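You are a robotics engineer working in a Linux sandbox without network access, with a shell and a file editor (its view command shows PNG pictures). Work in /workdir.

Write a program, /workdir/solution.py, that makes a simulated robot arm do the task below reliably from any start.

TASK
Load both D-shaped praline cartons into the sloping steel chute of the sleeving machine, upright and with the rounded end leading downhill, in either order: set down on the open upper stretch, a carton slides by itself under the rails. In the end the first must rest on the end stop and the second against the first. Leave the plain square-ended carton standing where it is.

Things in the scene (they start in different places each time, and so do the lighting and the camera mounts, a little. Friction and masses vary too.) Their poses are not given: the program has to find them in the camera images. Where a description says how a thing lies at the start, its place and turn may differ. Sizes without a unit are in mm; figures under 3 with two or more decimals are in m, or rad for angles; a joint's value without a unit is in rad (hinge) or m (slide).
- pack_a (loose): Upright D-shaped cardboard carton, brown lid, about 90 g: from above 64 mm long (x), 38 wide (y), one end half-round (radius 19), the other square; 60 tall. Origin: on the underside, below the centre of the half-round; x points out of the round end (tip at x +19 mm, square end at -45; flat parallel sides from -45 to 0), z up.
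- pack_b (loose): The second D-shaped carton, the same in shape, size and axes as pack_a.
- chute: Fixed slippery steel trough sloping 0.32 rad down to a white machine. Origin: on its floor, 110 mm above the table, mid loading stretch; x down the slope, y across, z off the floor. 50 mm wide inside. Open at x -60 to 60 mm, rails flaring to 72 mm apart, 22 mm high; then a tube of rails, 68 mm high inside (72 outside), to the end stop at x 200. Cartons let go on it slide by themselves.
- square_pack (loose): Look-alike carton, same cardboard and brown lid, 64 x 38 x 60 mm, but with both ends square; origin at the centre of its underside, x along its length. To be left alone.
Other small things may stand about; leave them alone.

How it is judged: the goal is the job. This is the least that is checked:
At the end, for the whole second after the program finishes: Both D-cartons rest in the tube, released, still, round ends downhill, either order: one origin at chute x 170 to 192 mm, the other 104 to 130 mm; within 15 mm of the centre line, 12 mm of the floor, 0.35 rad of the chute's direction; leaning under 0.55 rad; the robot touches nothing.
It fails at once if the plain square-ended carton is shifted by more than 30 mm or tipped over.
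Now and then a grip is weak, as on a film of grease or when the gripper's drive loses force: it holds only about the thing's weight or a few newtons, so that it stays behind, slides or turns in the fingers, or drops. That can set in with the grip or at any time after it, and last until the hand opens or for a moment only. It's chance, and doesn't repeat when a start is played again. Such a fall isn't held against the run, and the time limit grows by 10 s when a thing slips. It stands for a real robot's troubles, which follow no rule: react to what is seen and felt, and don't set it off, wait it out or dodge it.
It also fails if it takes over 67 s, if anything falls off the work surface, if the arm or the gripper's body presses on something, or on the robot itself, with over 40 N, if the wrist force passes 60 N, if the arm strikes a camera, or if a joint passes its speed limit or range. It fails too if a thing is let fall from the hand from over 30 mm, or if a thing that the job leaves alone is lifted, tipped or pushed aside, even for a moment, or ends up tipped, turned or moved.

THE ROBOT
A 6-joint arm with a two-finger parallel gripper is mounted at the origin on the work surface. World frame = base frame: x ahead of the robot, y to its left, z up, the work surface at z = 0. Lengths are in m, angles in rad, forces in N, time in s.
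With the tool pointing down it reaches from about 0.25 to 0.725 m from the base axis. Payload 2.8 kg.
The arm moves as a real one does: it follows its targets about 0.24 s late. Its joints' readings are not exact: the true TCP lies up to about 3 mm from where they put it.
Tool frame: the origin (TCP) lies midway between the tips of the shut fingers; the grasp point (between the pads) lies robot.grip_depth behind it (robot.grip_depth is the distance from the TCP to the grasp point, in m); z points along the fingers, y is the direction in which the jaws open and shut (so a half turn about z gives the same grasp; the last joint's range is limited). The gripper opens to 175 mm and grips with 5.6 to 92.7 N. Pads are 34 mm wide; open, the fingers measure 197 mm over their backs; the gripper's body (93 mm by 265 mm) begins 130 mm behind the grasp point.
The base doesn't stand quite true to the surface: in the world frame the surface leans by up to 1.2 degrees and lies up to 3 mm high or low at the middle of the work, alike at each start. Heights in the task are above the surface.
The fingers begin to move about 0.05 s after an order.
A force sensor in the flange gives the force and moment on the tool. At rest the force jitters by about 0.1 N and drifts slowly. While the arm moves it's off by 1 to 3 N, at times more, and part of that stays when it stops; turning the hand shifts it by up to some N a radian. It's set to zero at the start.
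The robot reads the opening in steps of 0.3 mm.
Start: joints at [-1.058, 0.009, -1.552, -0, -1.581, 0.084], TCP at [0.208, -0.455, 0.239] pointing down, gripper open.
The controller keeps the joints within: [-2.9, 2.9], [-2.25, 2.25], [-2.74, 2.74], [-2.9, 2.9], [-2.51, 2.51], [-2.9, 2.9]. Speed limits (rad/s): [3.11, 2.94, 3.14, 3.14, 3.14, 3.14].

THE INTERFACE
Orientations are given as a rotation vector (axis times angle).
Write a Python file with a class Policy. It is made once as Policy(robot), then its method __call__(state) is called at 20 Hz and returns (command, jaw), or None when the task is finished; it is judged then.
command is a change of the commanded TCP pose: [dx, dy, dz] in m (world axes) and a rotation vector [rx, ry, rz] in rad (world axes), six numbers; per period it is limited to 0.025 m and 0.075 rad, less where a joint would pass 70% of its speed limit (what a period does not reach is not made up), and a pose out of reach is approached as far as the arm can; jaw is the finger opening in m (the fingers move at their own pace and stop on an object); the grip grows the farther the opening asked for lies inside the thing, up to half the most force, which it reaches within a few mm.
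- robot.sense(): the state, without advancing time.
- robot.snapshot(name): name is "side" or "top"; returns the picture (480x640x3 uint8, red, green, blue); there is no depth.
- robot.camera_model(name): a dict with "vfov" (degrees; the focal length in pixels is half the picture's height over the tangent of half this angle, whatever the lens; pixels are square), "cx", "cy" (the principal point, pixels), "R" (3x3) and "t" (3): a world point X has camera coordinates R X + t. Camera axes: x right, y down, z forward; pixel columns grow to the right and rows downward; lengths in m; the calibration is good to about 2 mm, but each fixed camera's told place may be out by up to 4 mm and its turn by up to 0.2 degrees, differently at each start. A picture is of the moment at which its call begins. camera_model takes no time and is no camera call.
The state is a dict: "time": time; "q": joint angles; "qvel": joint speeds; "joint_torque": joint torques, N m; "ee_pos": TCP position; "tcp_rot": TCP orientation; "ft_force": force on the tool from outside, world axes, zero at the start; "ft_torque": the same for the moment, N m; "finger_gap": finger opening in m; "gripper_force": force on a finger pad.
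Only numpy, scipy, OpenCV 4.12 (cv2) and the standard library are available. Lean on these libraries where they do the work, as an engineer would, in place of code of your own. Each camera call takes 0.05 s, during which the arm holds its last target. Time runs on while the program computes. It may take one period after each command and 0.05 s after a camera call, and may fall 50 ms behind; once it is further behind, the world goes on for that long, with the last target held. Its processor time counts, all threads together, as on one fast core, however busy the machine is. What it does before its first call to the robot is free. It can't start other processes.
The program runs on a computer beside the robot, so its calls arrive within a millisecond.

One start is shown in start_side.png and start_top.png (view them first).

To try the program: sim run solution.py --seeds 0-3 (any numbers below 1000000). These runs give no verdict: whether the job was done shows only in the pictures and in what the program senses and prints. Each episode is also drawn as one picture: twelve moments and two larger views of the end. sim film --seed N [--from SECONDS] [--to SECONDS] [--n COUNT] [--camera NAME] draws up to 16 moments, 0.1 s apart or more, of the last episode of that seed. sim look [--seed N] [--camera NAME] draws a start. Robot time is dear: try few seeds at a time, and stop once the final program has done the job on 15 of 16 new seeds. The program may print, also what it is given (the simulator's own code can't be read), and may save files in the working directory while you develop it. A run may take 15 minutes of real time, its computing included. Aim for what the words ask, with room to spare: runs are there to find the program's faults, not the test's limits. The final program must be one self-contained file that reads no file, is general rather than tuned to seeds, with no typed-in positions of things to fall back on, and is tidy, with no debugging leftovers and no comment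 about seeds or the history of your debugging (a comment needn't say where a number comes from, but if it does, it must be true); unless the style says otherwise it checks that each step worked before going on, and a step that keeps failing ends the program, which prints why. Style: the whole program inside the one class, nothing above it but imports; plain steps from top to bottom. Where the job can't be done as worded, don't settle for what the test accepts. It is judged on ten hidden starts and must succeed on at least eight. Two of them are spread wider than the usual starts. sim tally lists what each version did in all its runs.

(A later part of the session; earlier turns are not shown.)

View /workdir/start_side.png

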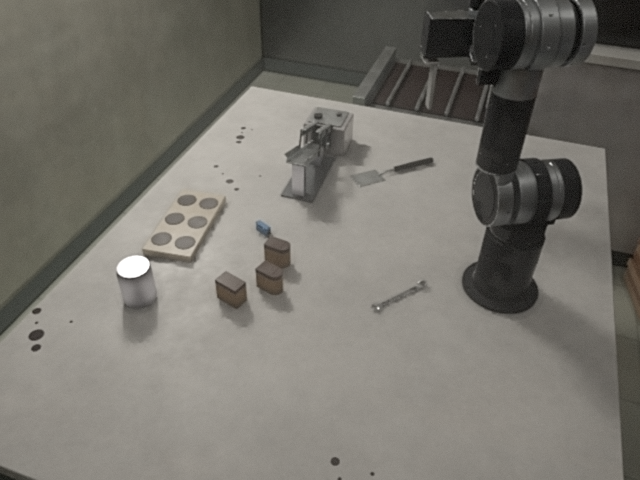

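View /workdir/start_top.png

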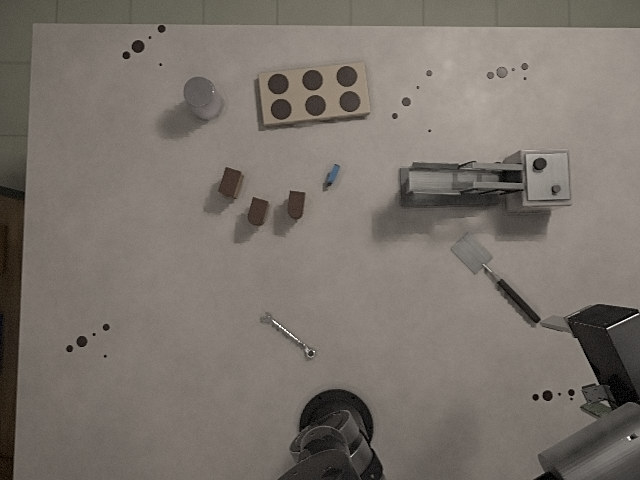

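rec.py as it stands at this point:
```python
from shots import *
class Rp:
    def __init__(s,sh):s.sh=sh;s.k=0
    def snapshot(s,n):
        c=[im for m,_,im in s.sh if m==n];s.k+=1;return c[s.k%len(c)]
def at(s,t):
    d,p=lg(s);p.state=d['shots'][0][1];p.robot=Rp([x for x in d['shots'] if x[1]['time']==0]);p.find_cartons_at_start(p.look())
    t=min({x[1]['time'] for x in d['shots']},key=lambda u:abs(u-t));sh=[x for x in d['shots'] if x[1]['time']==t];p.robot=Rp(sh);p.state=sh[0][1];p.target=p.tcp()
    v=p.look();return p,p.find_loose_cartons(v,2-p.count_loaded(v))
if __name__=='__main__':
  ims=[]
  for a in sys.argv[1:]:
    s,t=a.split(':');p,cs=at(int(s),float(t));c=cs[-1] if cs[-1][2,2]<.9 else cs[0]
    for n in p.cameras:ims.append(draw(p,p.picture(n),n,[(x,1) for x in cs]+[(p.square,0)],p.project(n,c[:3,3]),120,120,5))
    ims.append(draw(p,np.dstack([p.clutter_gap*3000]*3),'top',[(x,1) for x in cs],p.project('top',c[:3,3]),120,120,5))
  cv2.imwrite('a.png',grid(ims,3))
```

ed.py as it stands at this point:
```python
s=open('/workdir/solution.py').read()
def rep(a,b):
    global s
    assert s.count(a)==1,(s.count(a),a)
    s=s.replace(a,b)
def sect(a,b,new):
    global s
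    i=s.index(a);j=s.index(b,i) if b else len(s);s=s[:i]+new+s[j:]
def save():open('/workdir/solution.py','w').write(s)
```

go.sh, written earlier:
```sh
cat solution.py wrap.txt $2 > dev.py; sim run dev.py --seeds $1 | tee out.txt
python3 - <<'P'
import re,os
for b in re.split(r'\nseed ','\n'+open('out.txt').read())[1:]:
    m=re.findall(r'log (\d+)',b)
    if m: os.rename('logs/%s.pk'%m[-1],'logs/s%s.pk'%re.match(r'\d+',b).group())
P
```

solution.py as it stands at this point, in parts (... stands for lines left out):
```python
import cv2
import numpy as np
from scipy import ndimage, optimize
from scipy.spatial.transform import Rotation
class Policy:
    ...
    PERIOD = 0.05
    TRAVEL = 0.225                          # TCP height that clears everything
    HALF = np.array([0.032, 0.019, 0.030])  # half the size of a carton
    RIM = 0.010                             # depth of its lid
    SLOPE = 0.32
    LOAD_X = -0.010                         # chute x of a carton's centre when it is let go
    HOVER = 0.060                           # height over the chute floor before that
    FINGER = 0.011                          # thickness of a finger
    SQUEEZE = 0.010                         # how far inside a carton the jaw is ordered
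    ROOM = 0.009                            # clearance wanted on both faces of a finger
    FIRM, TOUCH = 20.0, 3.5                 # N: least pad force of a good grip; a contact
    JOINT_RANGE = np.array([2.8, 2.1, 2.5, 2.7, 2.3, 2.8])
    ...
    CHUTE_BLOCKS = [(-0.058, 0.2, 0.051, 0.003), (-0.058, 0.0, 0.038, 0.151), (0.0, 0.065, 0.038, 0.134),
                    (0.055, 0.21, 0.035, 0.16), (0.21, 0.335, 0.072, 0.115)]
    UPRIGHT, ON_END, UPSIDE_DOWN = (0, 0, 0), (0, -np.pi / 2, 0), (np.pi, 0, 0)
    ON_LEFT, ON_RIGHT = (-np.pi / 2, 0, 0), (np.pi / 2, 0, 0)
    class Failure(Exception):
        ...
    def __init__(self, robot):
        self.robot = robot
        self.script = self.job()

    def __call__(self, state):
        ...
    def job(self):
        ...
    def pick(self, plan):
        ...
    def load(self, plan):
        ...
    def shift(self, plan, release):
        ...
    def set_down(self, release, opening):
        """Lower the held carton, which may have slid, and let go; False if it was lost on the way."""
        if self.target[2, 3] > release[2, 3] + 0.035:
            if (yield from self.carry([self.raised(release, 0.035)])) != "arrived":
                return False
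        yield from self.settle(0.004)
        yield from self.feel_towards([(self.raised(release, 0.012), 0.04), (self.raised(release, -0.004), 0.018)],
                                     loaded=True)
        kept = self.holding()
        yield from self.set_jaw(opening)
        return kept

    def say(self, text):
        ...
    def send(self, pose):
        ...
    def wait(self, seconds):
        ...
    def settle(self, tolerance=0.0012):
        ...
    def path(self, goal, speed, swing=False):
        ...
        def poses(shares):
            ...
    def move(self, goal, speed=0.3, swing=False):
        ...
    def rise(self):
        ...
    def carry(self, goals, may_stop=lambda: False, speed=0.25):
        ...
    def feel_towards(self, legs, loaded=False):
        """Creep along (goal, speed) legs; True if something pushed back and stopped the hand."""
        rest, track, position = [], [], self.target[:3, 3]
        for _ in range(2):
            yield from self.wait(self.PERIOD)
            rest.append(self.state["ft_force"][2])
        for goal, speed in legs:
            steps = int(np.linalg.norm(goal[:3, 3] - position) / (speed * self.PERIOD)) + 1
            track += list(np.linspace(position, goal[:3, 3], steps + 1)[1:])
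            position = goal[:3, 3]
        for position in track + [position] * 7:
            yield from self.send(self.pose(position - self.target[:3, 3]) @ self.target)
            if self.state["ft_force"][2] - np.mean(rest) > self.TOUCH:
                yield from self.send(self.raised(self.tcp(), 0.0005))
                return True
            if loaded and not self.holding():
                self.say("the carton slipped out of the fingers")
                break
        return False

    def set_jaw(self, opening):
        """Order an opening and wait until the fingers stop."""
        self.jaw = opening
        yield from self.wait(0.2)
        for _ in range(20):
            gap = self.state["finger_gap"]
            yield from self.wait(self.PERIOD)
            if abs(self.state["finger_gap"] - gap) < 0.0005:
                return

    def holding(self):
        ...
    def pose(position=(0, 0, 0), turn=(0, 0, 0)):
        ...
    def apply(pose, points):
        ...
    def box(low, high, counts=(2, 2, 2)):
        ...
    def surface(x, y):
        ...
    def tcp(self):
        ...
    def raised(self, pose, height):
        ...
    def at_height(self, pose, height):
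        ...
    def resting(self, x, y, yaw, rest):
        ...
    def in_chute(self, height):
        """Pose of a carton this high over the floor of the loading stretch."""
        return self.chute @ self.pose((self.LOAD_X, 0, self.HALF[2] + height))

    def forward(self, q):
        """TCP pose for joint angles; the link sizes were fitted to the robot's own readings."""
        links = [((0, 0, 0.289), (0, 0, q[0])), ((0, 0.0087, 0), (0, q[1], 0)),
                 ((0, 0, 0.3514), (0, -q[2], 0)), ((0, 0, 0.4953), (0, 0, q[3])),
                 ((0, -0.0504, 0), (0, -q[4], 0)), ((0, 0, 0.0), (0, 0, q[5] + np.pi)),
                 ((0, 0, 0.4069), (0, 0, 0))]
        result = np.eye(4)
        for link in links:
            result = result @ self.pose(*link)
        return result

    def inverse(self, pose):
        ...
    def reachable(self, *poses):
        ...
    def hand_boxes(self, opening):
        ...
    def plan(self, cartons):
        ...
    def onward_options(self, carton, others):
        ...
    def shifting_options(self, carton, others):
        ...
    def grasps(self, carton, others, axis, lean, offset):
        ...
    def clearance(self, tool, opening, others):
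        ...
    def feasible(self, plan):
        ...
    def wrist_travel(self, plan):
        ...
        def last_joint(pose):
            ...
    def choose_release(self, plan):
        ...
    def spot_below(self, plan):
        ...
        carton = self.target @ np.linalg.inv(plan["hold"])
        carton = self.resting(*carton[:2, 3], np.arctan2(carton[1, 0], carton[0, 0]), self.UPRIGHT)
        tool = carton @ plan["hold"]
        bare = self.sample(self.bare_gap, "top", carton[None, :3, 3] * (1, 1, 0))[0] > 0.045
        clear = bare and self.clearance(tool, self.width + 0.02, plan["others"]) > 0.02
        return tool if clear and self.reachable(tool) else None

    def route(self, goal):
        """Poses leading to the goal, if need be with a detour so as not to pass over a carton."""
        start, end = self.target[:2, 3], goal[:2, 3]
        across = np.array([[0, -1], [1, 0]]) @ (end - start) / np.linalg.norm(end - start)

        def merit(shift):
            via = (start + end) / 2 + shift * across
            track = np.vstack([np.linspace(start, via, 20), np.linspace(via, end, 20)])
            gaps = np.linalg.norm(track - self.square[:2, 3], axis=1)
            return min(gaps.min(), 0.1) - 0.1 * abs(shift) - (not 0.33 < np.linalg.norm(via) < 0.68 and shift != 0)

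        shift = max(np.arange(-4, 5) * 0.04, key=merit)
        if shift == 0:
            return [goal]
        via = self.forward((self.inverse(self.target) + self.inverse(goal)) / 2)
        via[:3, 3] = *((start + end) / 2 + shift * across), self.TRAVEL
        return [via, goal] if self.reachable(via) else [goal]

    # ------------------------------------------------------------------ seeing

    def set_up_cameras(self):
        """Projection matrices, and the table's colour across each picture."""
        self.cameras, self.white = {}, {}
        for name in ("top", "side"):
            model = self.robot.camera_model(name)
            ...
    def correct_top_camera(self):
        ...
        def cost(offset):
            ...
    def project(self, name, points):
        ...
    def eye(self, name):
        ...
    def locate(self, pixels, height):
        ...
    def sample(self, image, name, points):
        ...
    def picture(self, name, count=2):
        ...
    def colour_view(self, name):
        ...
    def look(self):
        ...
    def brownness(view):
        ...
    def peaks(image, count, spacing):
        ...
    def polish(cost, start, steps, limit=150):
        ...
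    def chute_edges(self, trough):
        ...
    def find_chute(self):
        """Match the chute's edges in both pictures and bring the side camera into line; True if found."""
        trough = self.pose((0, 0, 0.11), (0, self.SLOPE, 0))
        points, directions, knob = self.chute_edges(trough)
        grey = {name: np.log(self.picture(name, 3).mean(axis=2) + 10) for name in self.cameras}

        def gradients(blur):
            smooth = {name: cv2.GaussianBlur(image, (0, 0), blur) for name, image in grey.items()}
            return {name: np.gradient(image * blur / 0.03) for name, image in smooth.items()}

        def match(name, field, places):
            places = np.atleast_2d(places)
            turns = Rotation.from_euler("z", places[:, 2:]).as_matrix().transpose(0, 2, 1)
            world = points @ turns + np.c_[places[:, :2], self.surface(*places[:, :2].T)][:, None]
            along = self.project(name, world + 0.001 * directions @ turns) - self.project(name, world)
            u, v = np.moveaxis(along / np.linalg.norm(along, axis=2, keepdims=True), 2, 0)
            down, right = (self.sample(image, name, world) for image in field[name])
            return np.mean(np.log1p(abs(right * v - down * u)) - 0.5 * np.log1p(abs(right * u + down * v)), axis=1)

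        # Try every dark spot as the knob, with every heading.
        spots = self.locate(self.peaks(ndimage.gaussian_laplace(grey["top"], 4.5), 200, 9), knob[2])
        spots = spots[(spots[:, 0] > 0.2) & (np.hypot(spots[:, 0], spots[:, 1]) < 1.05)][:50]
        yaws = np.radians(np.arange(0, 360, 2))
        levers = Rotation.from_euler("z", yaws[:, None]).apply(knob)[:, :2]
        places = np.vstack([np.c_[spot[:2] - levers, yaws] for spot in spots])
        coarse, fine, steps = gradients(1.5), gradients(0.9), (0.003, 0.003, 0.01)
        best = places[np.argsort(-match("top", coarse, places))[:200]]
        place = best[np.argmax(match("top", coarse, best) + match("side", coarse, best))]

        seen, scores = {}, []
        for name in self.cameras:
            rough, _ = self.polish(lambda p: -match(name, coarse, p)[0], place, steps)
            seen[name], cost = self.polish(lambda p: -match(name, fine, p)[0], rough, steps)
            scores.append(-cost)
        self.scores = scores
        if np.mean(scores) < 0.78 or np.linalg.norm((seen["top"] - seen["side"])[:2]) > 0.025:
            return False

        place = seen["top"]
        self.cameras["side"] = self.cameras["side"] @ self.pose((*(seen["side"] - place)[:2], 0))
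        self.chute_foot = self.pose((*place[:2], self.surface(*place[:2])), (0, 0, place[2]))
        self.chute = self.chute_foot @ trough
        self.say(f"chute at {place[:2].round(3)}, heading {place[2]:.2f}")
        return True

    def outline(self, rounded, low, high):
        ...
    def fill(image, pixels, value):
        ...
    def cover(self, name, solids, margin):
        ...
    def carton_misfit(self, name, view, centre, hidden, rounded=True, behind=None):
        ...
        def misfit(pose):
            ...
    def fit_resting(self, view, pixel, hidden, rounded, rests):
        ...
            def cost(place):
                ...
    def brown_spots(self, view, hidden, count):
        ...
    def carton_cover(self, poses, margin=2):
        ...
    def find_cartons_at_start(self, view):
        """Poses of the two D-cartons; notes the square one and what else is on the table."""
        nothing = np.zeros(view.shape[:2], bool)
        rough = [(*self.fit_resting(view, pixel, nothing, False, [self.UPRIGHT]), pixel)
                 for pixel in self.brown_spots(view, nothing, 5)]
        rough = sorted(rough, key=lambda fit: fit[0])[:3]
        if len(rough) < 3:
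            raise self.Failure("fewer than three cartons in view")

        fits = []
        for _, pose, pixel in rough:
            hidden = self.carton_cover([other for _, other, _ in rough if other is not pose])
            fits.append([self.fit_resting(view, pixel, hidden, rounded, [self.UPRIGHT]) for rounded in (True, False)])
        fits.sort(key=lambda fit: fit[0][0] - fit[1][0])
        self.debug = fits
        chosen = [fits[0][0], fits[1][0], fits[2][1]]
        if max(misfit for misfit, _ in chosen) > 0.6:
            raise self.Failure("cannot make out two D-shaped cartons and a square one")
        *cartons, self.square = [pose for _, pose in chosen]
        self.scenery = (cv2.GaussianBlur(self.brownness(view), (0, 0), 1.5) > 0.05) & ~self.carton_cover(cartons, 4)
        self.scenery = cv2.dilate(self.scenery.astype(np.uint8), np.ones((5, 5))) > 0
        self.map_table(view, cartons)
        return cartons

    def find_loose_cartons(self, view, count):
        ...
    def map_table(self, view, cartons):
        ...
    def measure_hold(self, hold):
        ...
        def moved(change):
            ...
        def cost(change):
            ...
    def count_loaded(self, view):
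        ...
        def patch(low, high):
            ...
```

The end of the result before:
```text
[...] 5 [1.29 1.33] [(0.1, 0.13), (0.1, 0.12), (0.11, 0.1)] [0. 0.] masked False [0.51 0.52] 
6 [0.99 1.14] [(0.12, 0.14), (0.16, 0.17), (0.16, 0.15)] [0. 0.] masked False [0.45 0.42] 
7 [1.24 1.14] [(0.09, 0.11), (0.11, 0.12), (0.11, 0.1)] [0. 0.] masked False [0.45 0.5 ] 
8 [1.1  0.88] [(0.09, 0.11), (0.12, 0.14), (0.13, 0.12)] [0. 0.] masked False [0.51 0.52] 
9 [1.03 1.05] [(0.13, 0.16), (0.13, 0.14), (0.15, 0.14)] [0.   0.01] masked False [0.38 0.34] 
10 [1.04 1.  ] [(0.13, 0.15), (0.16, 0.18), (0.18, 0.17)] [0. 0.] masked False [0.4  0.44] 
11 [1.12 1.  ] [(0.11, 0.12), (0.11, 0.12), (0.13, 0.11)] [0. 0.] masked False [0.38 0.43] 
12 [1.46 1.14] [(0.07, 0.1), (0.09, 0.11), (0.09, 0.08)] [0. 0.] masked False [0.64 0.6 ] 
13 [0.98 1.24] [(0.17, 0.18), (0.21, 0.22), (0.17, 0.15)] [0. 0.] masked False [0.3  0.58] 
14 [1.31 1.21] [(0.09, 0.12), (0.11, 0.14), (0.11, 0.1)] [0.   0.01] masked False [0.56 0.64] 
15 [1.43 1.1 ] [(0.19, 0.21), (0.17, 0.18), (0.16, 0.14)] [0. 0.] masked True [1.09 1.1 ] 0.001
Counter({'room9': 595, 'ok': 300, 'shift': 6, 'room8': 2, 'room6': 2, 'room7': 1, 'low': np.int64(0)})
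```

```bash
cd /workdir; cat > mg.py <<'E'
from rec import *
np.set_printoptions(precision=3)
import glob
R=[]
def one(p,tag):
    v=p.look();cs=p.find_cartons_at_start(v);o=[]
    for c in cs:
        h=p.carton_cover([x for x in cs+[p.square] if x is not c]);m=p.carton_misfit('top',v,c[:3,3],h)
        yaw=np.arctan2(c[1,0],c[0,0]);f=[p.polish(lambda q:m(p.resting(*q,p.UPRIGHT)),(*c[:2,3],yaw+t),(.002,.002,.06),200) for t in(0,np.pi)]
        o+=[f[1][1]-f[0][1],m(c)-f[0][1],abs(f[0][0][2]-yaw)]
    d=[a[0]-b[0] for a,b in p.debug];R.append(o+[d[2]-d[1]]);print(tag,np.array(R[-1]))
for s in range(16):one(mk(s),s)
for s in [20,21,22,23,24,25,26,27]:
    try:d,p=lg(s)
    except:continue
    p.robot=Rp([x for x in d['shots'] if x[1]['time']==0]);one(p,s)
print(np.min(R,0),np.max(R,0))
E
OMP_NUM_THREADS=1 python3 mg.py
```

```text
0 [0.022 0.    0.    0.025 0.    0.01  0.029]
1 [0.02  0.    0.006 0.02  0.    0.004 0.021]
2 [0.02  0.    0.    0.019 0.    0.001 0.03 ]
3 [0.037 0.    0.001 0.019 0.    0.004 0.028]
4 [0.031 0.    0.    0.023 0.    0.    0.03 ]
5 [0.034 0.    0.    0.018 0.    0.001 0.024]
6 [0.025 0.    0.002 0.021 0.    0.001 0.021]
7 [0.023 0.    0.    0.02  0.    0.001 0.027]
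8 [0.026 0.    0.    0.022 0.    0.    0.021]
9 [0.036 0.    0.    0.025 0.    0.    0.036]
10 [0.025 0.    0.001 0.025 0.    0.    0.028]
11 [0.023 0.    0.    0.019 0.    0.    0.029]
12 [0.04  0.    0.002 0.028 0.    0.    0.022]
13 [0.023 0.    0.002 0.019 0.    0.001 0.02 ]
14 [0.037 0.    0.006 0.032 0.    0.001 0.036]
15 [0.025 0.    0.    0.017 0.    0.    0.029]
20 [0.023 0.    0.    0.024 0.    0.006 0.036]
21 [0.021 0.    0.009 0.021 0.    0.001 0.026]
22 [0.04  0.    0.001 0.027 0.    0.    0.045]
23 [0.021 0.    0.024 0.017 0.    0.009 0.023]
24 [0.028 0.    0.001 0.03  0.    0.004 0.032]
25 [0.022 0.    0.    0.021 0.    0.    0.028]
26 [0.024 0.    0.003 0.017 0.    0.007 0.031]
27 [0.019 0.    0.    0.015 0.    0.006 0.024]
[0.019 0.    0.    0.015 0.    0.    0.02 ] [0.04  0.    0.024 0.032 0.    0.01  0.045]
```

```bash
cd /workdir; python3 - <<'E'
from ed import *
rep("        self.debug = fits\n","")
rep("        self.scores = scores\n","")
rep("release[2, 3] + 0.035","release[2, 3] + 0.04");rep("self.raised(release, 0.035)","self.raised(release, 0.04)")
sect("            if self.state[\"ft_force\"][2] - np.mean(rest)","    def set_jaw",'''            touched = self.state["ft_force"][2] - np.mean(rest) > self.TOUCH
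            lost = loaded and not self.holding()
            if lost:
                self.say("the carton slipped out of the fingers")
            if touched or lost:
                yield from self.send(self.raised(self.tcp(), 0.0005))
                return touched
        return False

''')
sect("    def route","    # ------------------------------------------------------------------ seeing",'''    def route(self, goal):
        """Poses leading to the goal, if need be with a detour so as not to pass over the square carton."""
        start, end = self.target[:2, 3], goal[:2, 3]
        heading = np.arctan2(*(end - start)[::-1])
        across = np.array([-np.sin(heading), np.cos(heading)])

        def merit(shift):
            via = (start + end) / 2 + shift * across
            track = np.vstack([np.linspace(start, via, 20), np.linspace(via, end, 20)])
            return min(np.linalg.norm(track - self.square[:2, 3], axis=1).min(), 0.1) - 0.1 * abs(shift)

        via = self.forward((self.inverse(self.target) + self.inverse(goal)) / 2)
        for shift in sorted(np.arange(-4, 5) * 0.04, key=merit, reverse=True):
            if shift == 0:
                return [goal]
            via[:3, 3] = *((start + end) / 2 + shift * across), self.TRAVEL
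            if np.linalg.norm(via[:2, 3]) > 0.33 and self.reachable(via):
                return [via, goal]

''')
rep("((0, 0, 0.0), (0, 0, q[5]","((0, 0, 0), (0, 0, q[5]")
rep("        self.script = self.job()\n","        self.script = self.job()\n        cv2.setNumThreads(1)\n")
rep('''        return self.chute @ self.pose((self.LOAD_X''','''        return self.chute @ self.pose((self.LOAD_X''')
save()
E
cat solution.py; awk 'length>120' solution.py; python3 -m pyflakes solution.py
```

```text
import cv2
import numpy as np
from scipy import ndimage, optimize
from scipy.spatial.transform import Rotation


class Policy:
    """Loads the two D-shaped cartons into the chute; `job` lists the steps.

    Poses are 4x4 matrices, lengths in m. A carton's frame here is that of the task,
    moved to the centre of its 64 x 38 x 60 mm bounding box.
    """

    PERIOD = 0.05
    TRAVEL = 0.225                          # TCP height that clears everything
    HALF = np.array([0.032, 0.019, 0.030])  # half the size of a carton
    RIM = 0.010                             # depth of its lid
    SLOPE = 0.32
    LOAD_X = -0.010                         # chute x of a carton's centre when it is let go
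    HOVER = 0.060                           # height over the chute floor before that
    FINGER = 0.011                          # thickness of a finger
    SQUEEZE = 0.010                         # how far inside a carton the jaw is ordered
    ROOM = 0.009                            # clearance wanted on both faces of a finger
    FIRM, TOUCH = 20.0, 3.5                 # N: least pad force of a good grip; a contact
    JOINT_RANGE = np.array([2.8, 2.1, 2.5, 2.7, 2.3, 2.8])
    # Boxes (from x, to x, half width, height) that enclose the chute and its machine.
    CHUTE_BLOCKS = [(-0.058, 0.2, 0.051, 0.003), (-0.058, 0.0, 0.038, 0.151), (0.0, 0.065, 0.038, 0.134),
                    (0.055, 0.21, 0.035, 0.16), (0.21, 0.335, 0.072, 0.115)]
    UPRIGHT, ON_END, UPSIDE_DOWN = (0, 0, 0), (0, -np.pi / 2, 0), (np.pi, 0, 0)
    ON_LEFT, ON_RIGHT = (-np.pi / 2, 0, 0), (np.pi / 2, 0, 0)

    class Failure(Exception):
        """The job cannot go on."""

    def __init__(self, robot):
        self.robot = robot
        self.script = self.job()
        cv2.setNumThreads(1)

    def __call__(self, state):
        self.state = state
        try:
            return next(self.script, None)
        except self.Failure as reason:
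            print("Gave up:", reason)
            return None

    # ------------------------------------------------------------------ the job

    def job(self):
        self.target, self.jaw, self.blocked = self.tcp(), 0.07, []

        self.set_up_cameras()
        self.correct_top_camera()
        if not self.find_chute():
            self.say("no clear view of the chute, turning the arm aside")
            yield from self.move(self.pose(turn=(0, 0, -0.4)) @ self.target, swing=True)
            yield from self.settle()
            if not self.find_chute():
                raise self.Failure("the cameras do not show the chute")
        home = self.target
        cartons = self.find_cartons_at_start(self.look())

        for _ in range(8):
            plan = self.plan(cartons)
            if (yield from self.pick(plan)):
                if plan["to_chute"]:
                    yield from self.load(plan)
                else:
                    yield from self.shift(plan, plan["release"])

            yield from self.rise()
            yield from self.move(home, swing=True)
            yield from self.settle(0.02)
            view = self.look()
            loaded = self.count_loaded(view)
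            self.say(f"{loaded} of 2 cartons in the tube")
            if loaded == 2:
                return
            cartons = self.find_loose_cartons(view, 2 - loaded)
        raise self.Failure("too many attempts without getting both cartons in")

    def pick(self, plan):
        """Grasp a carton and lift it; True if it came along in a firm grip."""
        grasp, self.width, self.jaw = plan["grasp"], plan["width"], plan["opening"]
        brink = self.raised(grasp, plan["brink"])
        yield from self.move(self.at_height(grasp, self.TRAVEL), swing=True)
        yield from self.move(self.raised(brink, 0.008))
        yield from self.settle(0.002)
        if (yield from self.feel_towards([(self.raised(brink, -0.01), 0.03), (grasp, 0.05)])):
            self.say("a finger met something on the way down")
            self.blocked.append(grasp)
            return False

        for _ in range(3):
            yield from self.set_jaw(self.width - self.SQUEEZE)
            if not self.holding():
                self.say(f"the fingers closed to {self.state['finger_gap'] * 1000:.0f} mm")
                yield from self.set_jaw(plan["opening"])
                return False
            outcome = yield from self.carry([self.at_height(grasp, self.TRAVEL)], lambda: True)
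            if outcome != "weak":
                return outcome == "arrived"
            if not (yield from self.set_down(grasp, plan["opening"])):
                return False
            if (yield from self.feel_towards([(grasp, 0.04)])):
                return False
        return False

    def load(self, plan):
        """Set the held carton on the chute's open stretch and let it slide."""
        hover = self.in_chute(self.HOVER) @ plan["hold"]
        outcome = yield from self.carry(self.route(hover), lambda: self.spot_below(plan) is not None)
        if outcome == "weak":
            yield from self.set_down(self.spot_below(plan), self.width + 0.02)
        if outcome != "arrived":
            return

        yield from self.settle(0.002)
        hold = self.measure_hold(plan["hold"])
        if hold is None:
            self.say("the carton sits badly in the hand")
            yield from self.rise()
            yield from self.shift(plan, plan["grasp"])
            return

        # Touch the floor, but keep the fingertips above the rails.
        tips = self.apply(hold, self.box((-0.017, 0, 0), (0.017, 0, 0)))[:, 2].min() + self.HALF[2]
        lowest = max(-0.008, 0.025 - tips)
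        legs = [(self.in_chute(height) @ hold, speed) for height, speed in ((lowest + 0.018, 0.05), (lowest, 0.016))]
        if (yield from self.carry([self.in_chute(self.HOVER - 0.015) @ hold], speed=0.06)) != "arrived":
            return
        touched = yield from self.feel_towards(legs, loaded=True)
        self.say(f"letting go, floor {'felt' if touched else 'not felt'}")
        yield from self.set_jaw(self.width + 0.018)
        yield from self.wait(0.3)

    def shift(self, plan, release):
        """Take the held carton to a place on the table."""
        if (yield from self.carry(self.route(self.at_height(release, self.TRAVEL)))) == "arrived":
            yield from self.set_down(release, plan["opening"])

    def set_down(self, release, opening):
        """Lower the held carton, which may have slid, and let go; False if it was lost on the way."""
        if self.target[2, 3] > release[2, 3] + 0.04:
            if (yield from self.carry([self.raised(release, 0.04)])) != "arrived":
                return False
        yield from self.settle(0.004)
        yield from self.feel_towards([(self.raised(release, 0.012), 0.04), (self.raised(release, -0.004), 0.018)],
                                     loaded=True)
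        kept = self.holding()
        yield from self.set_jaw(opening)
        return kept

    def say(self, text):
        print(f"{self.state['time']:5.1f} s  {text}")

    # ------------------------------------------------------------------ moving

    def send(self, pose):
        turn = Rotation.from_matrix(pose[:3, :3] @ self.target[:3, :3].T).as_rotvec()
        command = np.r_[pose[:3, 3] - self.target[:3, 3], turn]
        self.target = pose
        yield command, self.jaw

    def wait(self, seconds):
        for _ in range(round(seconds / self.PERIOD)):
            yield from self.send(self.target)

    def settle(self, tolerance=0.0012):
        """Wait for the arm to catch up with its target."""
        for _ in range(30):
            if np.abs(self.tcp() - self.target)[:3].dot([0.1, 0.1, 0.1, 1]).max() < tolerance:
                return
            yield from self.wait(self.PERIOD)
        self.target = self.tcp()

    def path(self, goal, speed, swing=False):
        """Poses, one per period, to the goal: on a straight line, or a swing of the joints."""
        first, last = self.inverse(self.target), self.inverse(goal)
        if first is None or last is None:
            raise self.Failure(f"cannot reach {goal[:3, 3].round(3)}")
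        shares = np.linspace(0, 1, 21)

        def poses(shares):
            result = np.array([self.forward(first + s * (last - first)) for s in shares])
            if not swing:
                result[:, :3, 3] = np.outer(1 - shares, self.target[:3, 3]) + np.outer(shares, goal[:3, 3])
            return result

        sample = poses(shares)
        length = np.linalg.norm(np.diff(sample[:, :3, 3], axis=0), axis=1).max() * 20
        turns = Rotation.from_matrix(sample[:, :3, :3])
        angle = (turns[1:] * turns[:-1].inv()).magnitude().max() * 20
        cruise = max(length / speed, angle / 1.4, np.abs(last - first).max() / 1.7, 0.1)
        ramp = min(7, int(np.ceil(cruise / self.PERIOD)))
        steps = np.convolve(np.ones(int(np.ceil(cruise / self.PERIOD))), np.ones(ramp))
        return poses(np.cumsum(steps) / steps.sum())

    def move(self, goal, speed=0.3, swing=False):
        for pose in self.path(goal, 0.46 if swing else speed, swing):
            yield from self.send(pose)

    def rise(self):
        if self.target[2, 3] < self.TRAVEL - 0.01:
            yield from self.move(self.at_height(self.target, self.TRAVEL))

    def carry(self, goals, may_stop=lambda: False, speed=0.25):
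        """Move through the goals with a carton: "arrived", "lost", or "weak" where it may stop."""
        for goal in goals:
            for pose in self.path(goal, speed):
                yield from self.send(pose)
                if not self.holding():
                    self.say("the carton slipped out of the fingers")
                    return "lost"
                if self.state["gripper_force"] < self.FIRM and may_stop():
                    self.say("the grip is weak, setting the carton down")
                    return "weak"
        return "arrived"

    def feel_towards(self, legs, loaded=False):
        """Creep along (goal, speed) legs; True if something pushed back and stopped the hand."""
        rest, track, position = [], [], self.target[:3, 3]
        for _ in range(2):
            yield from self.wait(self.PERIOD)
            rest.append(self.state["ft_force"][2])
        for goal, speed in legs:
            steps = int(np.linalg.norm(goal[:3, 3] - position) / (speed * self.PERIOD)) + 1
            track += list(np.linspace(position, goal[:3, 3], steps + 1)[1:])
            position = goal[:3, 3]
        for position in track + [position] * 7:
            yield from self.send(self.pose(position - self.target[:3, 3]) @ self.target)
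            touched = self.state["ft_force"][2] - np.mean(rest) > self.TOUCH
            lost = loaded and not self.holding()
            if lost:
                self.say("the carton slipped out of the fingers")
            if touched or lost:
                yield from self.send(self.raised(self.tcp(), 0.0005))
                return touched
        return False

    def set_jaw(self, opening):
        """Order an opening and wait until the fingers stop."""
        self.jaw = opening
        yield from self.wait(0.2)
        for _ in range(20):
            gap = self.state["finger_gap"]
            yield from self.wait(self.PERIOD)
            if abs(self.state["finger_gap"] - gap) < 0.0005:
                return

    def holding(self):
        return abs(self.state["finger_gap"] - self.width) < 0.6 * self.SQUEEZE

    # ------------------------------------------------------------------ geometry

    @staticmethod
    def pose(position=(0, 0, 0), turn=(0, 0, 0)):
        result = np.eye(4)
        result[:3, :3] = cv2.Rodrigues(np.array(turn, float))[0]
        result[:3, 3] = position
        return result

    @staticmethod
    def apply(pose, points):
        return points @ pose[:3, :3].T + pose[:3, 3]

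    @staticmethod
    def box(low, high, counts=(2, 2, 2)):
        """A grid of points that fills a box."""
        return np.stack(np.meshgrid(*map(np.linspace, low, high, counts)), axis=-1).reshape(-1, len(low))

    @staticmethod
    def surface(x, y):
        """Height of the table: a plane, triangulated with the two cameras."""
        return -0.0019 - 0.0015 * x - 0.0078 * y

    def tcp(self):
        return self.pose(self.state["ee_pos"], self.state["tcp_rot"])

    def raised(self, pose, height):
        return self.pose((0, 0, height)) @ pose

    def at_height(self, pose, height):
        return self.raised(pose, height - pose[2, 3])

    def resting(self, x, y, yaw, rest):
        """Pose of a carton that rests on the table."""
        result = self.pose((x, y, 0), (0, 0, yaw)) @ self.pose(turn=rest)
        return self.at_height(result, self.surface(x, y) + np.abs(result[2, :3]) @ self.HALF)

    def in_chute(self, height):
        """Pose of a carton this high over the floor of the loading stretch."""
        return self.chute @ self.pose((self.LOAD_X, 0, self.HALF[2] + height))

    def forward(self, q):
        """TCP pose for joint angles; the link sizes were fitted to the robot's own readings."""
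        links = [((0, 0, 0.289), (0, 0, q[0])), ((0, 0.0087, 0), (0, q[1], 0)),
                 ((0, 0, 0.3514), (0, -q[2], 0)), ((0, 0, 0.4953), (0, 0, q[3])),
                 ((0, -0.0504, 0), (0, -q[4], 0)), ((0, 0, 0), (0, 0, q[5] + np.pi)),
                 ((0, 0, 0.4069), (0, 0, 0))]
        result = np.eye(4)
        for link in links:
            result = result @ self.pose(*link)
        return result

    def inverse(self, pose):
        """Joint angles (elbow up) for a TCP pose, or None if it is out of reach."""
        wrist = pose[:3, 3] - 0.4069 * pose[:3, 2]
        bearing = np.arctan2(wrist[1], wrist[0])
        guess = [bearing, 0.3, -1.3, 0, -1.55, bearing - np.arctan2(pose[1, 0], pose[0, 0])]
        fit = optimize.least_squares(lambda q: (self.forward(q) - pose)[:3].ravel(), guess,
                                     method="lm", max_nfev=150, xtol=1e-6)
        q = (fit.x + np.pi) % (2 * np.pi) - np.pi
        return q if fit.cost < 1e-9 and q[2] < 0 and q[4] < 0 else None

    def reachable(self, *poses):
        """True if the poses lie well inside the joints' ranges, with elbow and wrist bent."""
        return all(q is not None and np.all(np.abs(q) < self.JOINT_RANGE) and q[2] < -0.25 and q[4] < -0.4
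                   for q in map(self.inverse, poses))

    def hand_boxes(self, opening):
        """Corners (low, high) of the fingers, the body, its bracket and the wrist, in the tool frame."""
        inner, outer = opening / 2, opening / 2 + self.FINGER
        return [((-0.017, inner, -0.14), (0.017, outer, 0)), ((-0.017, -outer, -0.14), (0.017, -inner, 0)),
                ((-0.05, -0.137, -0.26), (0.05, 0.137, -0.137)), ((-0.1, -0.025, -0.2), (-0.05, 0.025, -0.125)),
                ((-0.07, -0.07, -0.47), (0.07, 0.07, -0.26))]

    # ------------------------------------------------------------------ planning

    def plan(self, cartons):
< truncated lines 332-537 >
...ck([np.zeros(len(start)), np.eye(len(start))])
        fit = optimize.minimize(lambda v: cost(start + v * steps), simplex[0], method="Nelder-Mead",
                                options=dict(initial_simplex=simplex, xatol=0.05, fatol=1, maxfev=limit))
        return start + fit.x * steps, fit.fun

    def chute_edges(self, trough):
        """Points on the chute's edges and their directions, in a level frame under its origin.

        The base plate, the machine's cover and its knob were measured in camera pictures.
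        """
        lines = [self.apply(trough, np.array([(-0.06, -0.025, 0), (-0.06, 0.025, 0)]))]
        for side in (1, -1):
            for x0, x1, y, z in ((-0.06, 0.06, 0.0365, 0.022), (0.06, 0.2, 0.015, 0.072), (0.06, 0.2, 0.029, 0.072)):
                lines.append(self.apply(trough, np.array([(x0, side * y, z), (x1, side * y, z)])))
        for x0, x1, y, z in ((-0.057, 0.2025, 0.051, 0.002), (0.2275, 0.3275, 0.056, 0.1055)):
            corners = np.array([(x0, y, z), (x1, y, z), (x1, -y, z), (x0, -y, z)])
            lines += list(zip(corners, np.roll(corners, 1, axis=0)))
        points = [np.linspace(a, b, 33)[1::2] for a, b in lines]
        directions = [np.tile((b - a) / np.linalg.norm(b - a), (16, 1)) for a, b in lines]
        knob, angles = np.array([0.255, 0.03, 0.1135]), np.arange(12) * np.pi / 6
        points.append(knob + 0.016 * np.c_[np.cos(angles), np.sin(angles), 0 * angles])
        directions.append(np.c_[-np.sin(angles), np.cos(angles), 0 * angles])
        return np.vstack(points), np.vstack(directions), knob

    def find_chute(self):
        """Match the chute's edges in both pictures and bring the side camera into line; True if found."""
        trough = self.pose((0, 0, 0.11), (0, self.SLOPE, 0))
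        points, directions, knob = self.chute_edges(trough)
        grey = {name: np.log(self.picture(name, 3).mean(axis=2) + 10) for name in self.cameras}

        def gradients(blur):
            smooth = {name: cv2.GaussianBlur(image, (0, 0), blur) for name, image in grey.items()}
            return {name: np.gradient(image * blur / 0.03) for name, image in smooth.items()}

        def match(name, field, places):
            places = np.atleast_2d(places)
            turns = Rotation.from_euler("z", places[:, 2:]).as_matrix().transpose(0, 2, 1)
            world = points @ turns + np.c_[places[:, :2], self.surface(*places[:, :2].T)][:, None]
            along = self.project(name, world + 0.001 * directions @ turns) - self.project(name, world)
            u, v = np.moveaxis(along / np.linalg.norm(along, axis=2, keepdims=True), 2, 0)
            down, right = (self.sample(image, name, world) for image in field[name])
            return np.mean(np.log1p(abs(right * v - down * u)) - 0.5 * np.log1p(abs(right * u + down * v)), axis=1)

        # Try every dark spot as the knob, with every heading.
        spots = self.locate(self.peaks(ndimage.gaussian_laplace(grey["top"], 4.5), 200, 9), knob[2])
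        spots = spots[(spots[:, 0] > 0.2) & (np.hypot(spots[:, 0], spots[:, 1]) < 1.05)][:50]
        yaws = np.radians(np.arange(0, 360, 2))
        levers = Rotation.from_euler("z", yaws[:, None]).apply(knob)[:, :2]
        places = np.vstack([np.c_[spot[:2] - levers, yaws] for spot in spots])
        coarse, fine, steps = gradients(1.5), gradients(0.9), (0.003, 0.003, 0.01)
        best = places[np.argsort(-match("top", coarse, places))[:200]]
        place = best[np.argmax(match("top", coarse, best) + match("side", coarse, best))]

        seen, scores = {}, []
        for name in self.cameras:
            rough, _ = self.polish(lambda p: -match(name, coarse, p)[0], place, steps)
            seen[name], cost = self.polish(lambda p: -match(name, fine, p)[0], rough, steps)
            scores.append(-cost)
        if np.mean(scores) < 0.78 or np.linalg.norm((seen["top"] - seen["side"])[:2]) > 0.025:
            return False

        place = seen["top"]
        self.cameras["side"] = self.cameras["side"] @ self.pose((*(seen["side"] - place)[:2], 0))
        self.chute_foot = self.pose((*place[:2], self.surface(*place[:2])), (0, 0, place[2]))
        self.chute = self.chute_foot @ trough
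        self.say(f"chute at {place[:2].round(3)}, heading {place[2]:.2f}")
        return True

    def outline(self, rounded, low, high):
        """Vertices of the slice of a carton between two heights."""
        x, y, _ = self.HALF
        angles = np.linspace(-np.pi / 2, np.pi / 2, 9)
        nose = np.c_[x - y + y * np.cos(angles), y * np.sin(angles)] if rounded else [(x, -y), (x, y)]
        ring = np.vstack([nose, [(-x, y), (-x, -y)]])
        return np.vstack([np.c_[ring, np.full(len(ring), z)] for z in (low, high)])

    @staticmethod
    def fill(image, pixels, value):
        cv2.fillConvexPoly(image, cv2.convexHull(np.round(pixels * 16).astype(np.int32)), value, shift=4)

    def cover(self, name, solids, margin):
        """Mask of the pixels on or near some convex solids."""
        mask = np.zeros((480, 640), np.uint8)
        for points in solids:
            self.fill(mask, self.project(name, points), 1)
        return cv2.dilate(mask, np.ones((2 * margin + 1,) * 2)) > 0

    def carton_misfit(self, name, view, centre, hidden, rounded=True, behind=None):
        """A function of a carton's pose: the share of the colour near `centre` it leaves unexplained.

        Wall, lid rim and lid top each have a known hue but a free strength, as light and glare vary.
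        `hidden` masks pixels to ignore; `behind` is the same view without the carton, if known.
        """
        size, scale, faint, top = 60, 3, 0.2, self.HALF[2]
        corner = np.clip(np.round(self.project(name, centre)).astype(int) - size // 2, 0, (640 - size, 480 - size))
        window = np.s_[corner[1]:corner[1] + size, corner[0]:corner[0] + size]
        shown = ~hidden[window].ravel()
        if shown.sum() < size:
            return lambda pose: 1.0
        colour = view[window][..., :2].reshape(-1, 2)[shown].astype(float)
        backdrop = np.median(colour, axis=0) if behind is None else behind[window][..., :2].reshape(-1, 2)[shown]
        total = np.sum((colour - backdrop) ** 2)
        hues = np.array([(1, 0.78), (1, 0.38), (1, 0.33)])
        parts = [self.outline(rounded, *span) for span in ((-top, top - self.RIM), (top - self.RIM, top), (top, top))]
        eye, paint = self.eye(name), (255 * np.eye(3)).tolist()

        def misfit(pose):
            from_above = (eye - pose[:3, 3]) @ pose[:3, 2] > top
            canvas = np.zeros((size * scale, size * scale, 3), np.uint8)
            for part in (0, 1, 2) if from_above else (1, 0):
                pixels = self.project(name, self.apply(pose, parts[part]))
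                self.fill(canvas, (pixels - corner + 0.5) * scale - 0.5, paint[part])
            areas = cv2.resize(canvas, (size, size), interpolation=cv2.INTER_AREA)
            areas = cv2.GaussianBlur(areas, (7, 7), 1.2).reshape(-1, 3)[shown] / 255
            own = colour - backdrop * (1 - areas @ np.ones((3, 1)))
            gram = areas.T @ areas * (hues @ hues.T)
            overlap = np.sum(areas.T @ own * hues, axis=1)
            strength = np.maximum(np.linalg.solve(gram + 0.1 * np.eye(3), overlap), 0)
            left = np.vdot(own, own) - 2 * strength @ overlap + strength @ gram @ strength
            return (left + faint) / (total + faint)

        return misfit

    def fit_resting(self, view, pixel, hidden, rounded, rests):
        """Best (misfit, pose) of a carton on the table near a pixel of the top picture."""
        centre = self.locate([pixel], 0.027)[0]
        misfit = self.carton_misfit("top", view, centre, hidden, rounded)
        fits = []
        for rest in rests:
            def cost(place):
                return misfit(self.resting(*place, rest))
            yaw = min(np.arange(16) * np.pi / 8, key=lambda yaw: cost((*centre[:2], yaw)))
            place, _ = self.polish(cost, (*centre[:2], yaw), (0.004, 0.004, 0.15), 40)
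            quarter = [np.pi / 2, -np.pi / 2] if rest in (self.ON_LEFT, self.ON_RIGHT) else []
            for turn in [0, np.pi] + quarter:
                better, value = self.polish(cost, place + (0, 0, turn), (0.002, 0.002, 0.06), 50)
                fits.append((value, self.resting(*better, rest)))
        return min(fits, key=lambda fit: fit[0])

    def brown_spots(self, view, hidden, count):
        """Pixels of the top picture at the middle of carton-sized brown patches within reach."""
        brown = np.clip(self.brownness(view), 0, 0.12) * ~hidden
        score = cv2.GaussianBlur(brown, (0, 0), 6) - cv2.GaussianBlur(brown, (0, 0), 14)
        pixels = self.peaks(score, 40, 17)
        x, y, _ = self.locate(pixels, 0.03).T
        return pixels[(np.hypot(x, y) < 0.78) & (x > 0.05) & (score[pixels[:, 1], pixels[:, 0]] > 0.01)][:count]

    def carton_cover(self, poses, margin=2):
        return self.cover("top", [self.apply(pose, self.box(-self.HALF, self.HALF)) for pose in poses], margin)

    def find_cartons_at_start(self, view):
        """Poses of the two D-cartons; notes the square one and what else is on the table."""
        nothing = np.zeros(view.shape[:2], bool)
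        rough = [(*self.fit_resting(view, pixel, nothing, False, [self.UPRIGHT]), pixel)
                 for pixel in self.brown_spots(view, nothing, 5)]
        rough = sorted(rough, key=lambda fit: fit[0])[:3]
        if len(rough) < 3:
            raise self.Failure("fewer than three cartons in view")

        fits = []
        for _, pose, pixel in rough:
            hidden = self.carton_cover([other for _, other, _ in rough if other is not pose])
            fits.append([self.fit_resting(view, pixel, hidden, rounded, [self.UPRIGHT]) for rounded in (True, False)])
        fits.sort(key=lambda fit: fit[0][0] - fit[1][0])
        chosen = [fits[0][0], fits[1][0], fits[2][1]]
        if max(misfit for misfit, _ in chosen) > 0.6:
            raise self.Failure("cannot make out two D-shaped cartons and a square one")
        *cartons, self.square = [pose for _, pose in chosen]
        self.scenery = (cv2.GaussianBlur(self.brownness(view), (0, 0), 1.5) > 0.05) & ~self.carton_cover(cartons, 4)
        self.scenery = cv2.dilate(self.scenery.astype(np.uint8), np.ones((5, 5))) > 0
        self.map_table(view, cartons)
        return cartons

    def find_loose_cartons(self, view, count):
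        """Poses of the D-cartons still on the table, however they lie."""
        tube = self.apply(self.chute, self.box((0.06, -0.025, 0), (0.2, 0.025, 0.07)))
        stretch = self.apply(self.chute, self.box((-0.05, -0.025, 0.02), (0.06, 0.025, 0.04)))
        hidden, on_stretch = self.scenery | self.cover("top", [tube], 3), self.cover("top", [stretch], 0)
        smooth = cv2.GaussianBlur(view, (0, 0), 2)
        cartons = []
        for _ in range(count):
            for column, row in self.brown_spots(view, hidden, 3):
                colour = smooth[row, column]
                if self.brownness(colour) < 0.06:
                    continue
                rests = [self.UPRIGHT]
                if colour[1] > 0.45 * colour[0]:
                    rests += [self.ON_LEFT, self.ON_RIGHT, self.ON_END, self.UPSIDE_DOWN]
                if not on_stretch[row, column]:
                    misfit, pose = self.fit_resting(view, (column, row), hidden, True, rests)
                    if misfit < 0.6:
                        cartons.append(pose)
                        hidden = hidden | self.carton_cover([pose])
                        break
                elif self.brownness(colour) > 0.12:
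                    raise self.Failure("a carton is stuck on the chute's open stretch")
        if not cartons:
            raise self.Failure("a carton is neither in its place in the tube nor to be seen on the table")
        self.map_table(view, cartons)
        return cartons

    def map_table(self, view, cartons):
        """Distance maps over the top picture: to coloured or dark clutter, and to anything at all."""
        smooth = cv2.GaussianBlur(view, (0, 0), 1)
        clutter = (np.abs(smooth[..., :2]).max(axis=2) > 0.12 * (smooth[..., 2] + 0.1)) | (smooth[..., 2] < 0.28)
        edges = np.hypot(*np.gradient(smooth[..., 2])) > 0.035
        metres = np.linalg.norm(np.subtract(*self.locate([(320, 240), (321, 240)], 0)))
        self.clutter_gap, self.bare_gap = (
            metres * cv2.distanceTransform((~mask).astype(np.uint8), cv2.DIST_L2, 5)
            for mask in (clutter & ~self.carton_cover(cartons + [self.square], 4), clutter | edges))

    def measure_hold(self, hold):
        """The TCP's pose in the frame of the held carton as both cameras see it; None if it is far off."""
        tool = self.tcp()
        expected = tool @ np.linalg.inv(hold)
        hand = [self.apply(tool, self.box(*corners)) for corners in self.hand_boxes(self.width)]
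        misfits = [self.carton_misfit(name, self.colour_view(name), expected[:3, 3] - (0, 0, 0.008),
                                      self.cover(name, hand, 1), behind=self.views[name]) for name in self.cameras]

        def moved(change):
            return expected @ self.pose(change[:3], (0, change[3], 0))

        def cost(change):
            return sum(misfit(moved(change)) for misfit in misfits) + np.abs(change) @ (1, 1, 1, 0.08)

        starts = [(0, 0, drop, pitch) for drop in (0, -0.012, -0.024) for pitch in (-0.6, -0.3, 0, 0.3, 0.6)]
        change, value = min((self.polish(cost, start, (0.004, 0.004, 0.004, 0.1))
                             for start in sorted(starts, key=cost)[:2]), key=lambda fit: fit[1])
        self.say(f"carton off by {(change[:3] * 1000).round()} mm, {change[3]:.2f} rad in the hand ({value:.2f})")
        if abs(change[3]) > 0.7:
            return None
        for pitch in (change[3], 0):
            hold = np.linalg.inv(moved((*change[:3], pitch))) @ tool
            if self.inverse(self.in_chute(self.HOVER - 0.015) @ hold) is not None:
                return hold
        return None

    def count_loaded(self, view):
        """How many places in the tube, counted from the end stop, hold an upright carton."""
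        def patch(low, high):
            points = self.apply(self.chute, self.box(low, high, (8, 3, 3)))
            return np.median([self.sample(view[..., i], "top", points) for i in range(3)], axis=1)

        first_lid = patch((0.146, -0.005, 0.06), (0.18, 0.005, 0.06))
        second_lid = patch((0.082, -0.005, 0.06), (0.116, 0.005, 0.06))
        second_back = patch((0.072, -0.008, 0.018), (0.072, 0.008, 0.036))
        if self.brownness(first_lid) < 0.07:
            return 0
        if min(self.brownness(second_lid), self.brownness(second_back)) < 0.07:
            return 1
        if any(lid[1] > 0.65 * lid[0] for lid in (first_lid, second_lid)):
            raise self.Failure("a carton lies in the tube without its lid up, where the hand cannot reach it")
        return 2
```

```bash
cd /workdir; python3 - <<'E'
from ed import *
sect("        for _ in range(30):\n            if np.abs(self.tcp()","    def path",'''        for _ in range(30):
            lag = np.abs(self.tcp() - self.target)[:3].dot([0.1, 0.1, 0.1, 1]).max()
            if lag < tolerance:
                return
            yield from self.wait(self.PERIOD)
        if lag > 0.01:
            raise self.Failure(f"the arm stopped {lag * 1000:.0f} mm short of its target")

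''')
rep("def settle(self, tolerance=0.0012)","def settle(self, tolerance=0.002)")
import ed; ed.s=ed.s.replace("self.settle(0.002)","self.settle()")
save()
E
python3 - <<'E'
from rec import *
for s in list(range(16))+[20,21,22,23,24,25,26,27]:
    if s<16:p=mk(s)
    else:d,p=lg(s);p.robot=Rp([x for x in d['shots'] if x[1]['time']==0])
    v=p.look();n=np.zeros((480,640),bool);print(s,[round(float(p.fit_resting(v,u,n,False,[p.UPRIGHT])[0]),2) for u in p.brown_spots(v,n,5)])
E
cat > d4.txt <<'E'
Dev=Policy
class Policy(Dev):
    n=0; fake=None
    def plan(s,cs):
        p=super().plan(cs); s.n+=1
        if s.n==2 or s.n==3:
            h=p['hold']; c=p['grasp']@np.linalg.inv(h); a=(0.3,-0.3)[s.n-2]
            p['grasp']=c@s.pose((0,0,.015),(0,a,0))@h; p['brink']-=.010; print('   TEST hold off 15 mm, pitch',-a)
        return p
    def load(s,p):
        if s.n==1: s.fake=s.state['time']+.7
        yield from super().load(p); s.fake=None
    def __call__(s,st):
        if s.fake and st['time']>s.fake: st=dict(st,gripper_force=5.)
        return super().__call__(st)
E
bash go.sh 30-32 d4.txt
```

```text
0 [0.11, 0.1, 0.1, 0.89, 0.9]
1 [0.09, 0.11, 0.1, 0.74, 0.87]
2 [0.12, 0.1, 0.12, 0.86, 0.89]
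3 [0.11, 0.11, 0.14, 0.89, 0.86]
4 [0.16, 0.14, 0.22, 0.91, 0.48]
5 [0.13, 0.12, 0.1, 0.93, 0.65]
6 [0.14, 0.17, 0.16, 0.87, 0.96]
7 [0.11, 0.1, 0.13, 0.86, 0.9]
8 [0.14, 0.11, 0.12, 0.87, 0.99]
9 [0.15, 0.42, 0.37, 0.96, 0.95]
10 [0.15, 0.16, 0.17, 0.68, 0.93]
11 [0.12, 0.11, 0.12, 0.9, 0.85]
12 [0.1, 0.08, 0.11, 0.84, 0.91]
13 [0.2, 0.31, 0.22, 0.91, 0.93]
14 [0.14, 0.1, 0.2, 0.86, 0.88]
15 [0.19, 0.3, 0.21, 0.91, 0.83]
20 [0.14, 0.09, 0.12, 0.9, 0.97]
21 [0.21, 0.18, 0.22, 0.93, 0.92]
22 [0.11, 0.15, 0.15, 0.89, 0.88]
23 [0.08, 0.29, 0.19, 0.88, 0.75]
24 [0.15, 0.18, 0.11, 0.9, 0.93]
25 [0.18, 0.16, 0.19, 0.89, 0.74]
26 [0.11, 0.14, 0.1, 0.88, 0.94]
27 [0.11, 0.16, 0.21, 0.85, 0.9]
seed 30: ran (51.96 s, 1.66 s of it while the program computed)
  peaks (forces smoothed over 0.04 s; joint_speed as a share of its limit): {'wrist_N': 28.95, 'joint_speed': 0.48}
  printed:
      0.0 s  chute at [ 0.633 -0.04 ], heading 4.79
      0.0 s  taking the carton at [0.369 0.219] to the chute, 16 mm of room
       DROP in force at 9.88 [0.433 0.154 0.219]
      9.9 s  the grip is weak, setting the carton down
     17.0 s  0 of 2 cartons in the tube
     17.0 s  taking the carton at [0.473 0.113] to the chute, 16 mm of room
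       TEST hold off 15 mm, pitch -0.3
     25.8 s  carton off by [  6.  -1. -15.] mm, -0.23 rad in the hand (0.32)
     27.9 s  letting go, floor felt tcp [-14.3   0.7  48.6]
     31.6 s  1 of 2 cartons in the tube
     31.6 s  taking the carton at [0.574 0.112] to the chute, 16 mm of room
       TEST hold off 15 mm, pitch 0.3
       DROP in force at 37.16 [0.571 0.113 0.05 ]
     37.2 s  the grip is weak, setting the carton down
     44.9 s  carton off by [ -3.  -0. -11.] mm, 0.21 rad in the hand (0.21)
     46.9 s  letting go, floor felt tcp [-10.8   0.6  46.5]
     50.5 s  2 of 2 cartons in the tube
    log 25406
seed 31: ran (47.53 s, 1.48 s of it while the program computed)
  peaks (forces smoothed over 0.04 s; joint_speed as a share of its limit): {'wrist_N': 21.74, 'joint_speed': 0.34}
  printed:
      0.0 s  chute at [ 0.681 -0.128], heading 4.68
      0.0 s  taking the carton at [0.518 0.267] to the chute, 16 mm of room
       DROP in force at 9.68 [0.553 0.182 0.222]
      9.7 s  the grip is weak, setting the carton down
     16.7 s  0 of 2 cartons in the tube
     16.7 s  taking the carton at [0.573 0.13 ] to the chute, 16 mm of room
       TEST hold off 15 mm, pitch -0.3
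     25.4 s  carton off by [  6.   1. -15.] mm, -0.30 rad in the hand (0.21)
     27.8 s  letting go, floor felt tcp [-13.2  -0.9  47.3]
     31.4 s  1 of 2 cartons in the tube
     31.4 s  taking the carton at [0.332 0.261] to the chute, 16 mm of room
       TEST hold off 15 mm, pitch 0.3
     41.4 s  carton off by [ -1.   2. -13.] mm, 0.14 rad in the hand (0.14)
     43.1 s  letting go, floor felt tcp [-12.4  -1.7  51.2]
     46.0 s  2 of 2 cartons in the tube
    log 25408
seed 32: ran (32.41 s, 1.61 s of it while the program computed)
  peaks (forces smoothed over 0.04 s; joint_speed as a share of its limit): {'wrist_N': 20.97, 'joint_speed': 0.45}
  printed:
      0.0 s  chute at [ 0.677 -0.146], heading 4.69
      0.0 s  taking the carton at [0.471 0.065] to the chute, 16 mm of room
       DROP in force at 8.57 [0.525 0.007 0.219]
      8.6 s  the grip is weak, setting the carton down
     14.7 s  0 of 2 cartons in the tube
     14.7 s  taking the carton at [0.338 0.395] to the chute, 16 mm of room
       TEST hold off 15 mm, pitch -0.3
     25.3 s  carton off by [  9.   3. -15.] mm, -0.19 rad in the hand (0.18)
     27.3 s  letting go, floor felt tcp [-18.5  -2.5  50.4]
     30.9 s  1 of 2 cartons in the tube
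    Gave up: a carton is neither in its place in the tube nor to be seen on the table
    log 25411
seed 30 drawn, picture: /workdir/pics/film_48_30.png
seed 31 drawn, picture: /workdir/pics/film_48_31.png
seed 32 drawn, picture: /workdir/pics/film_48_32.png
3 run
```

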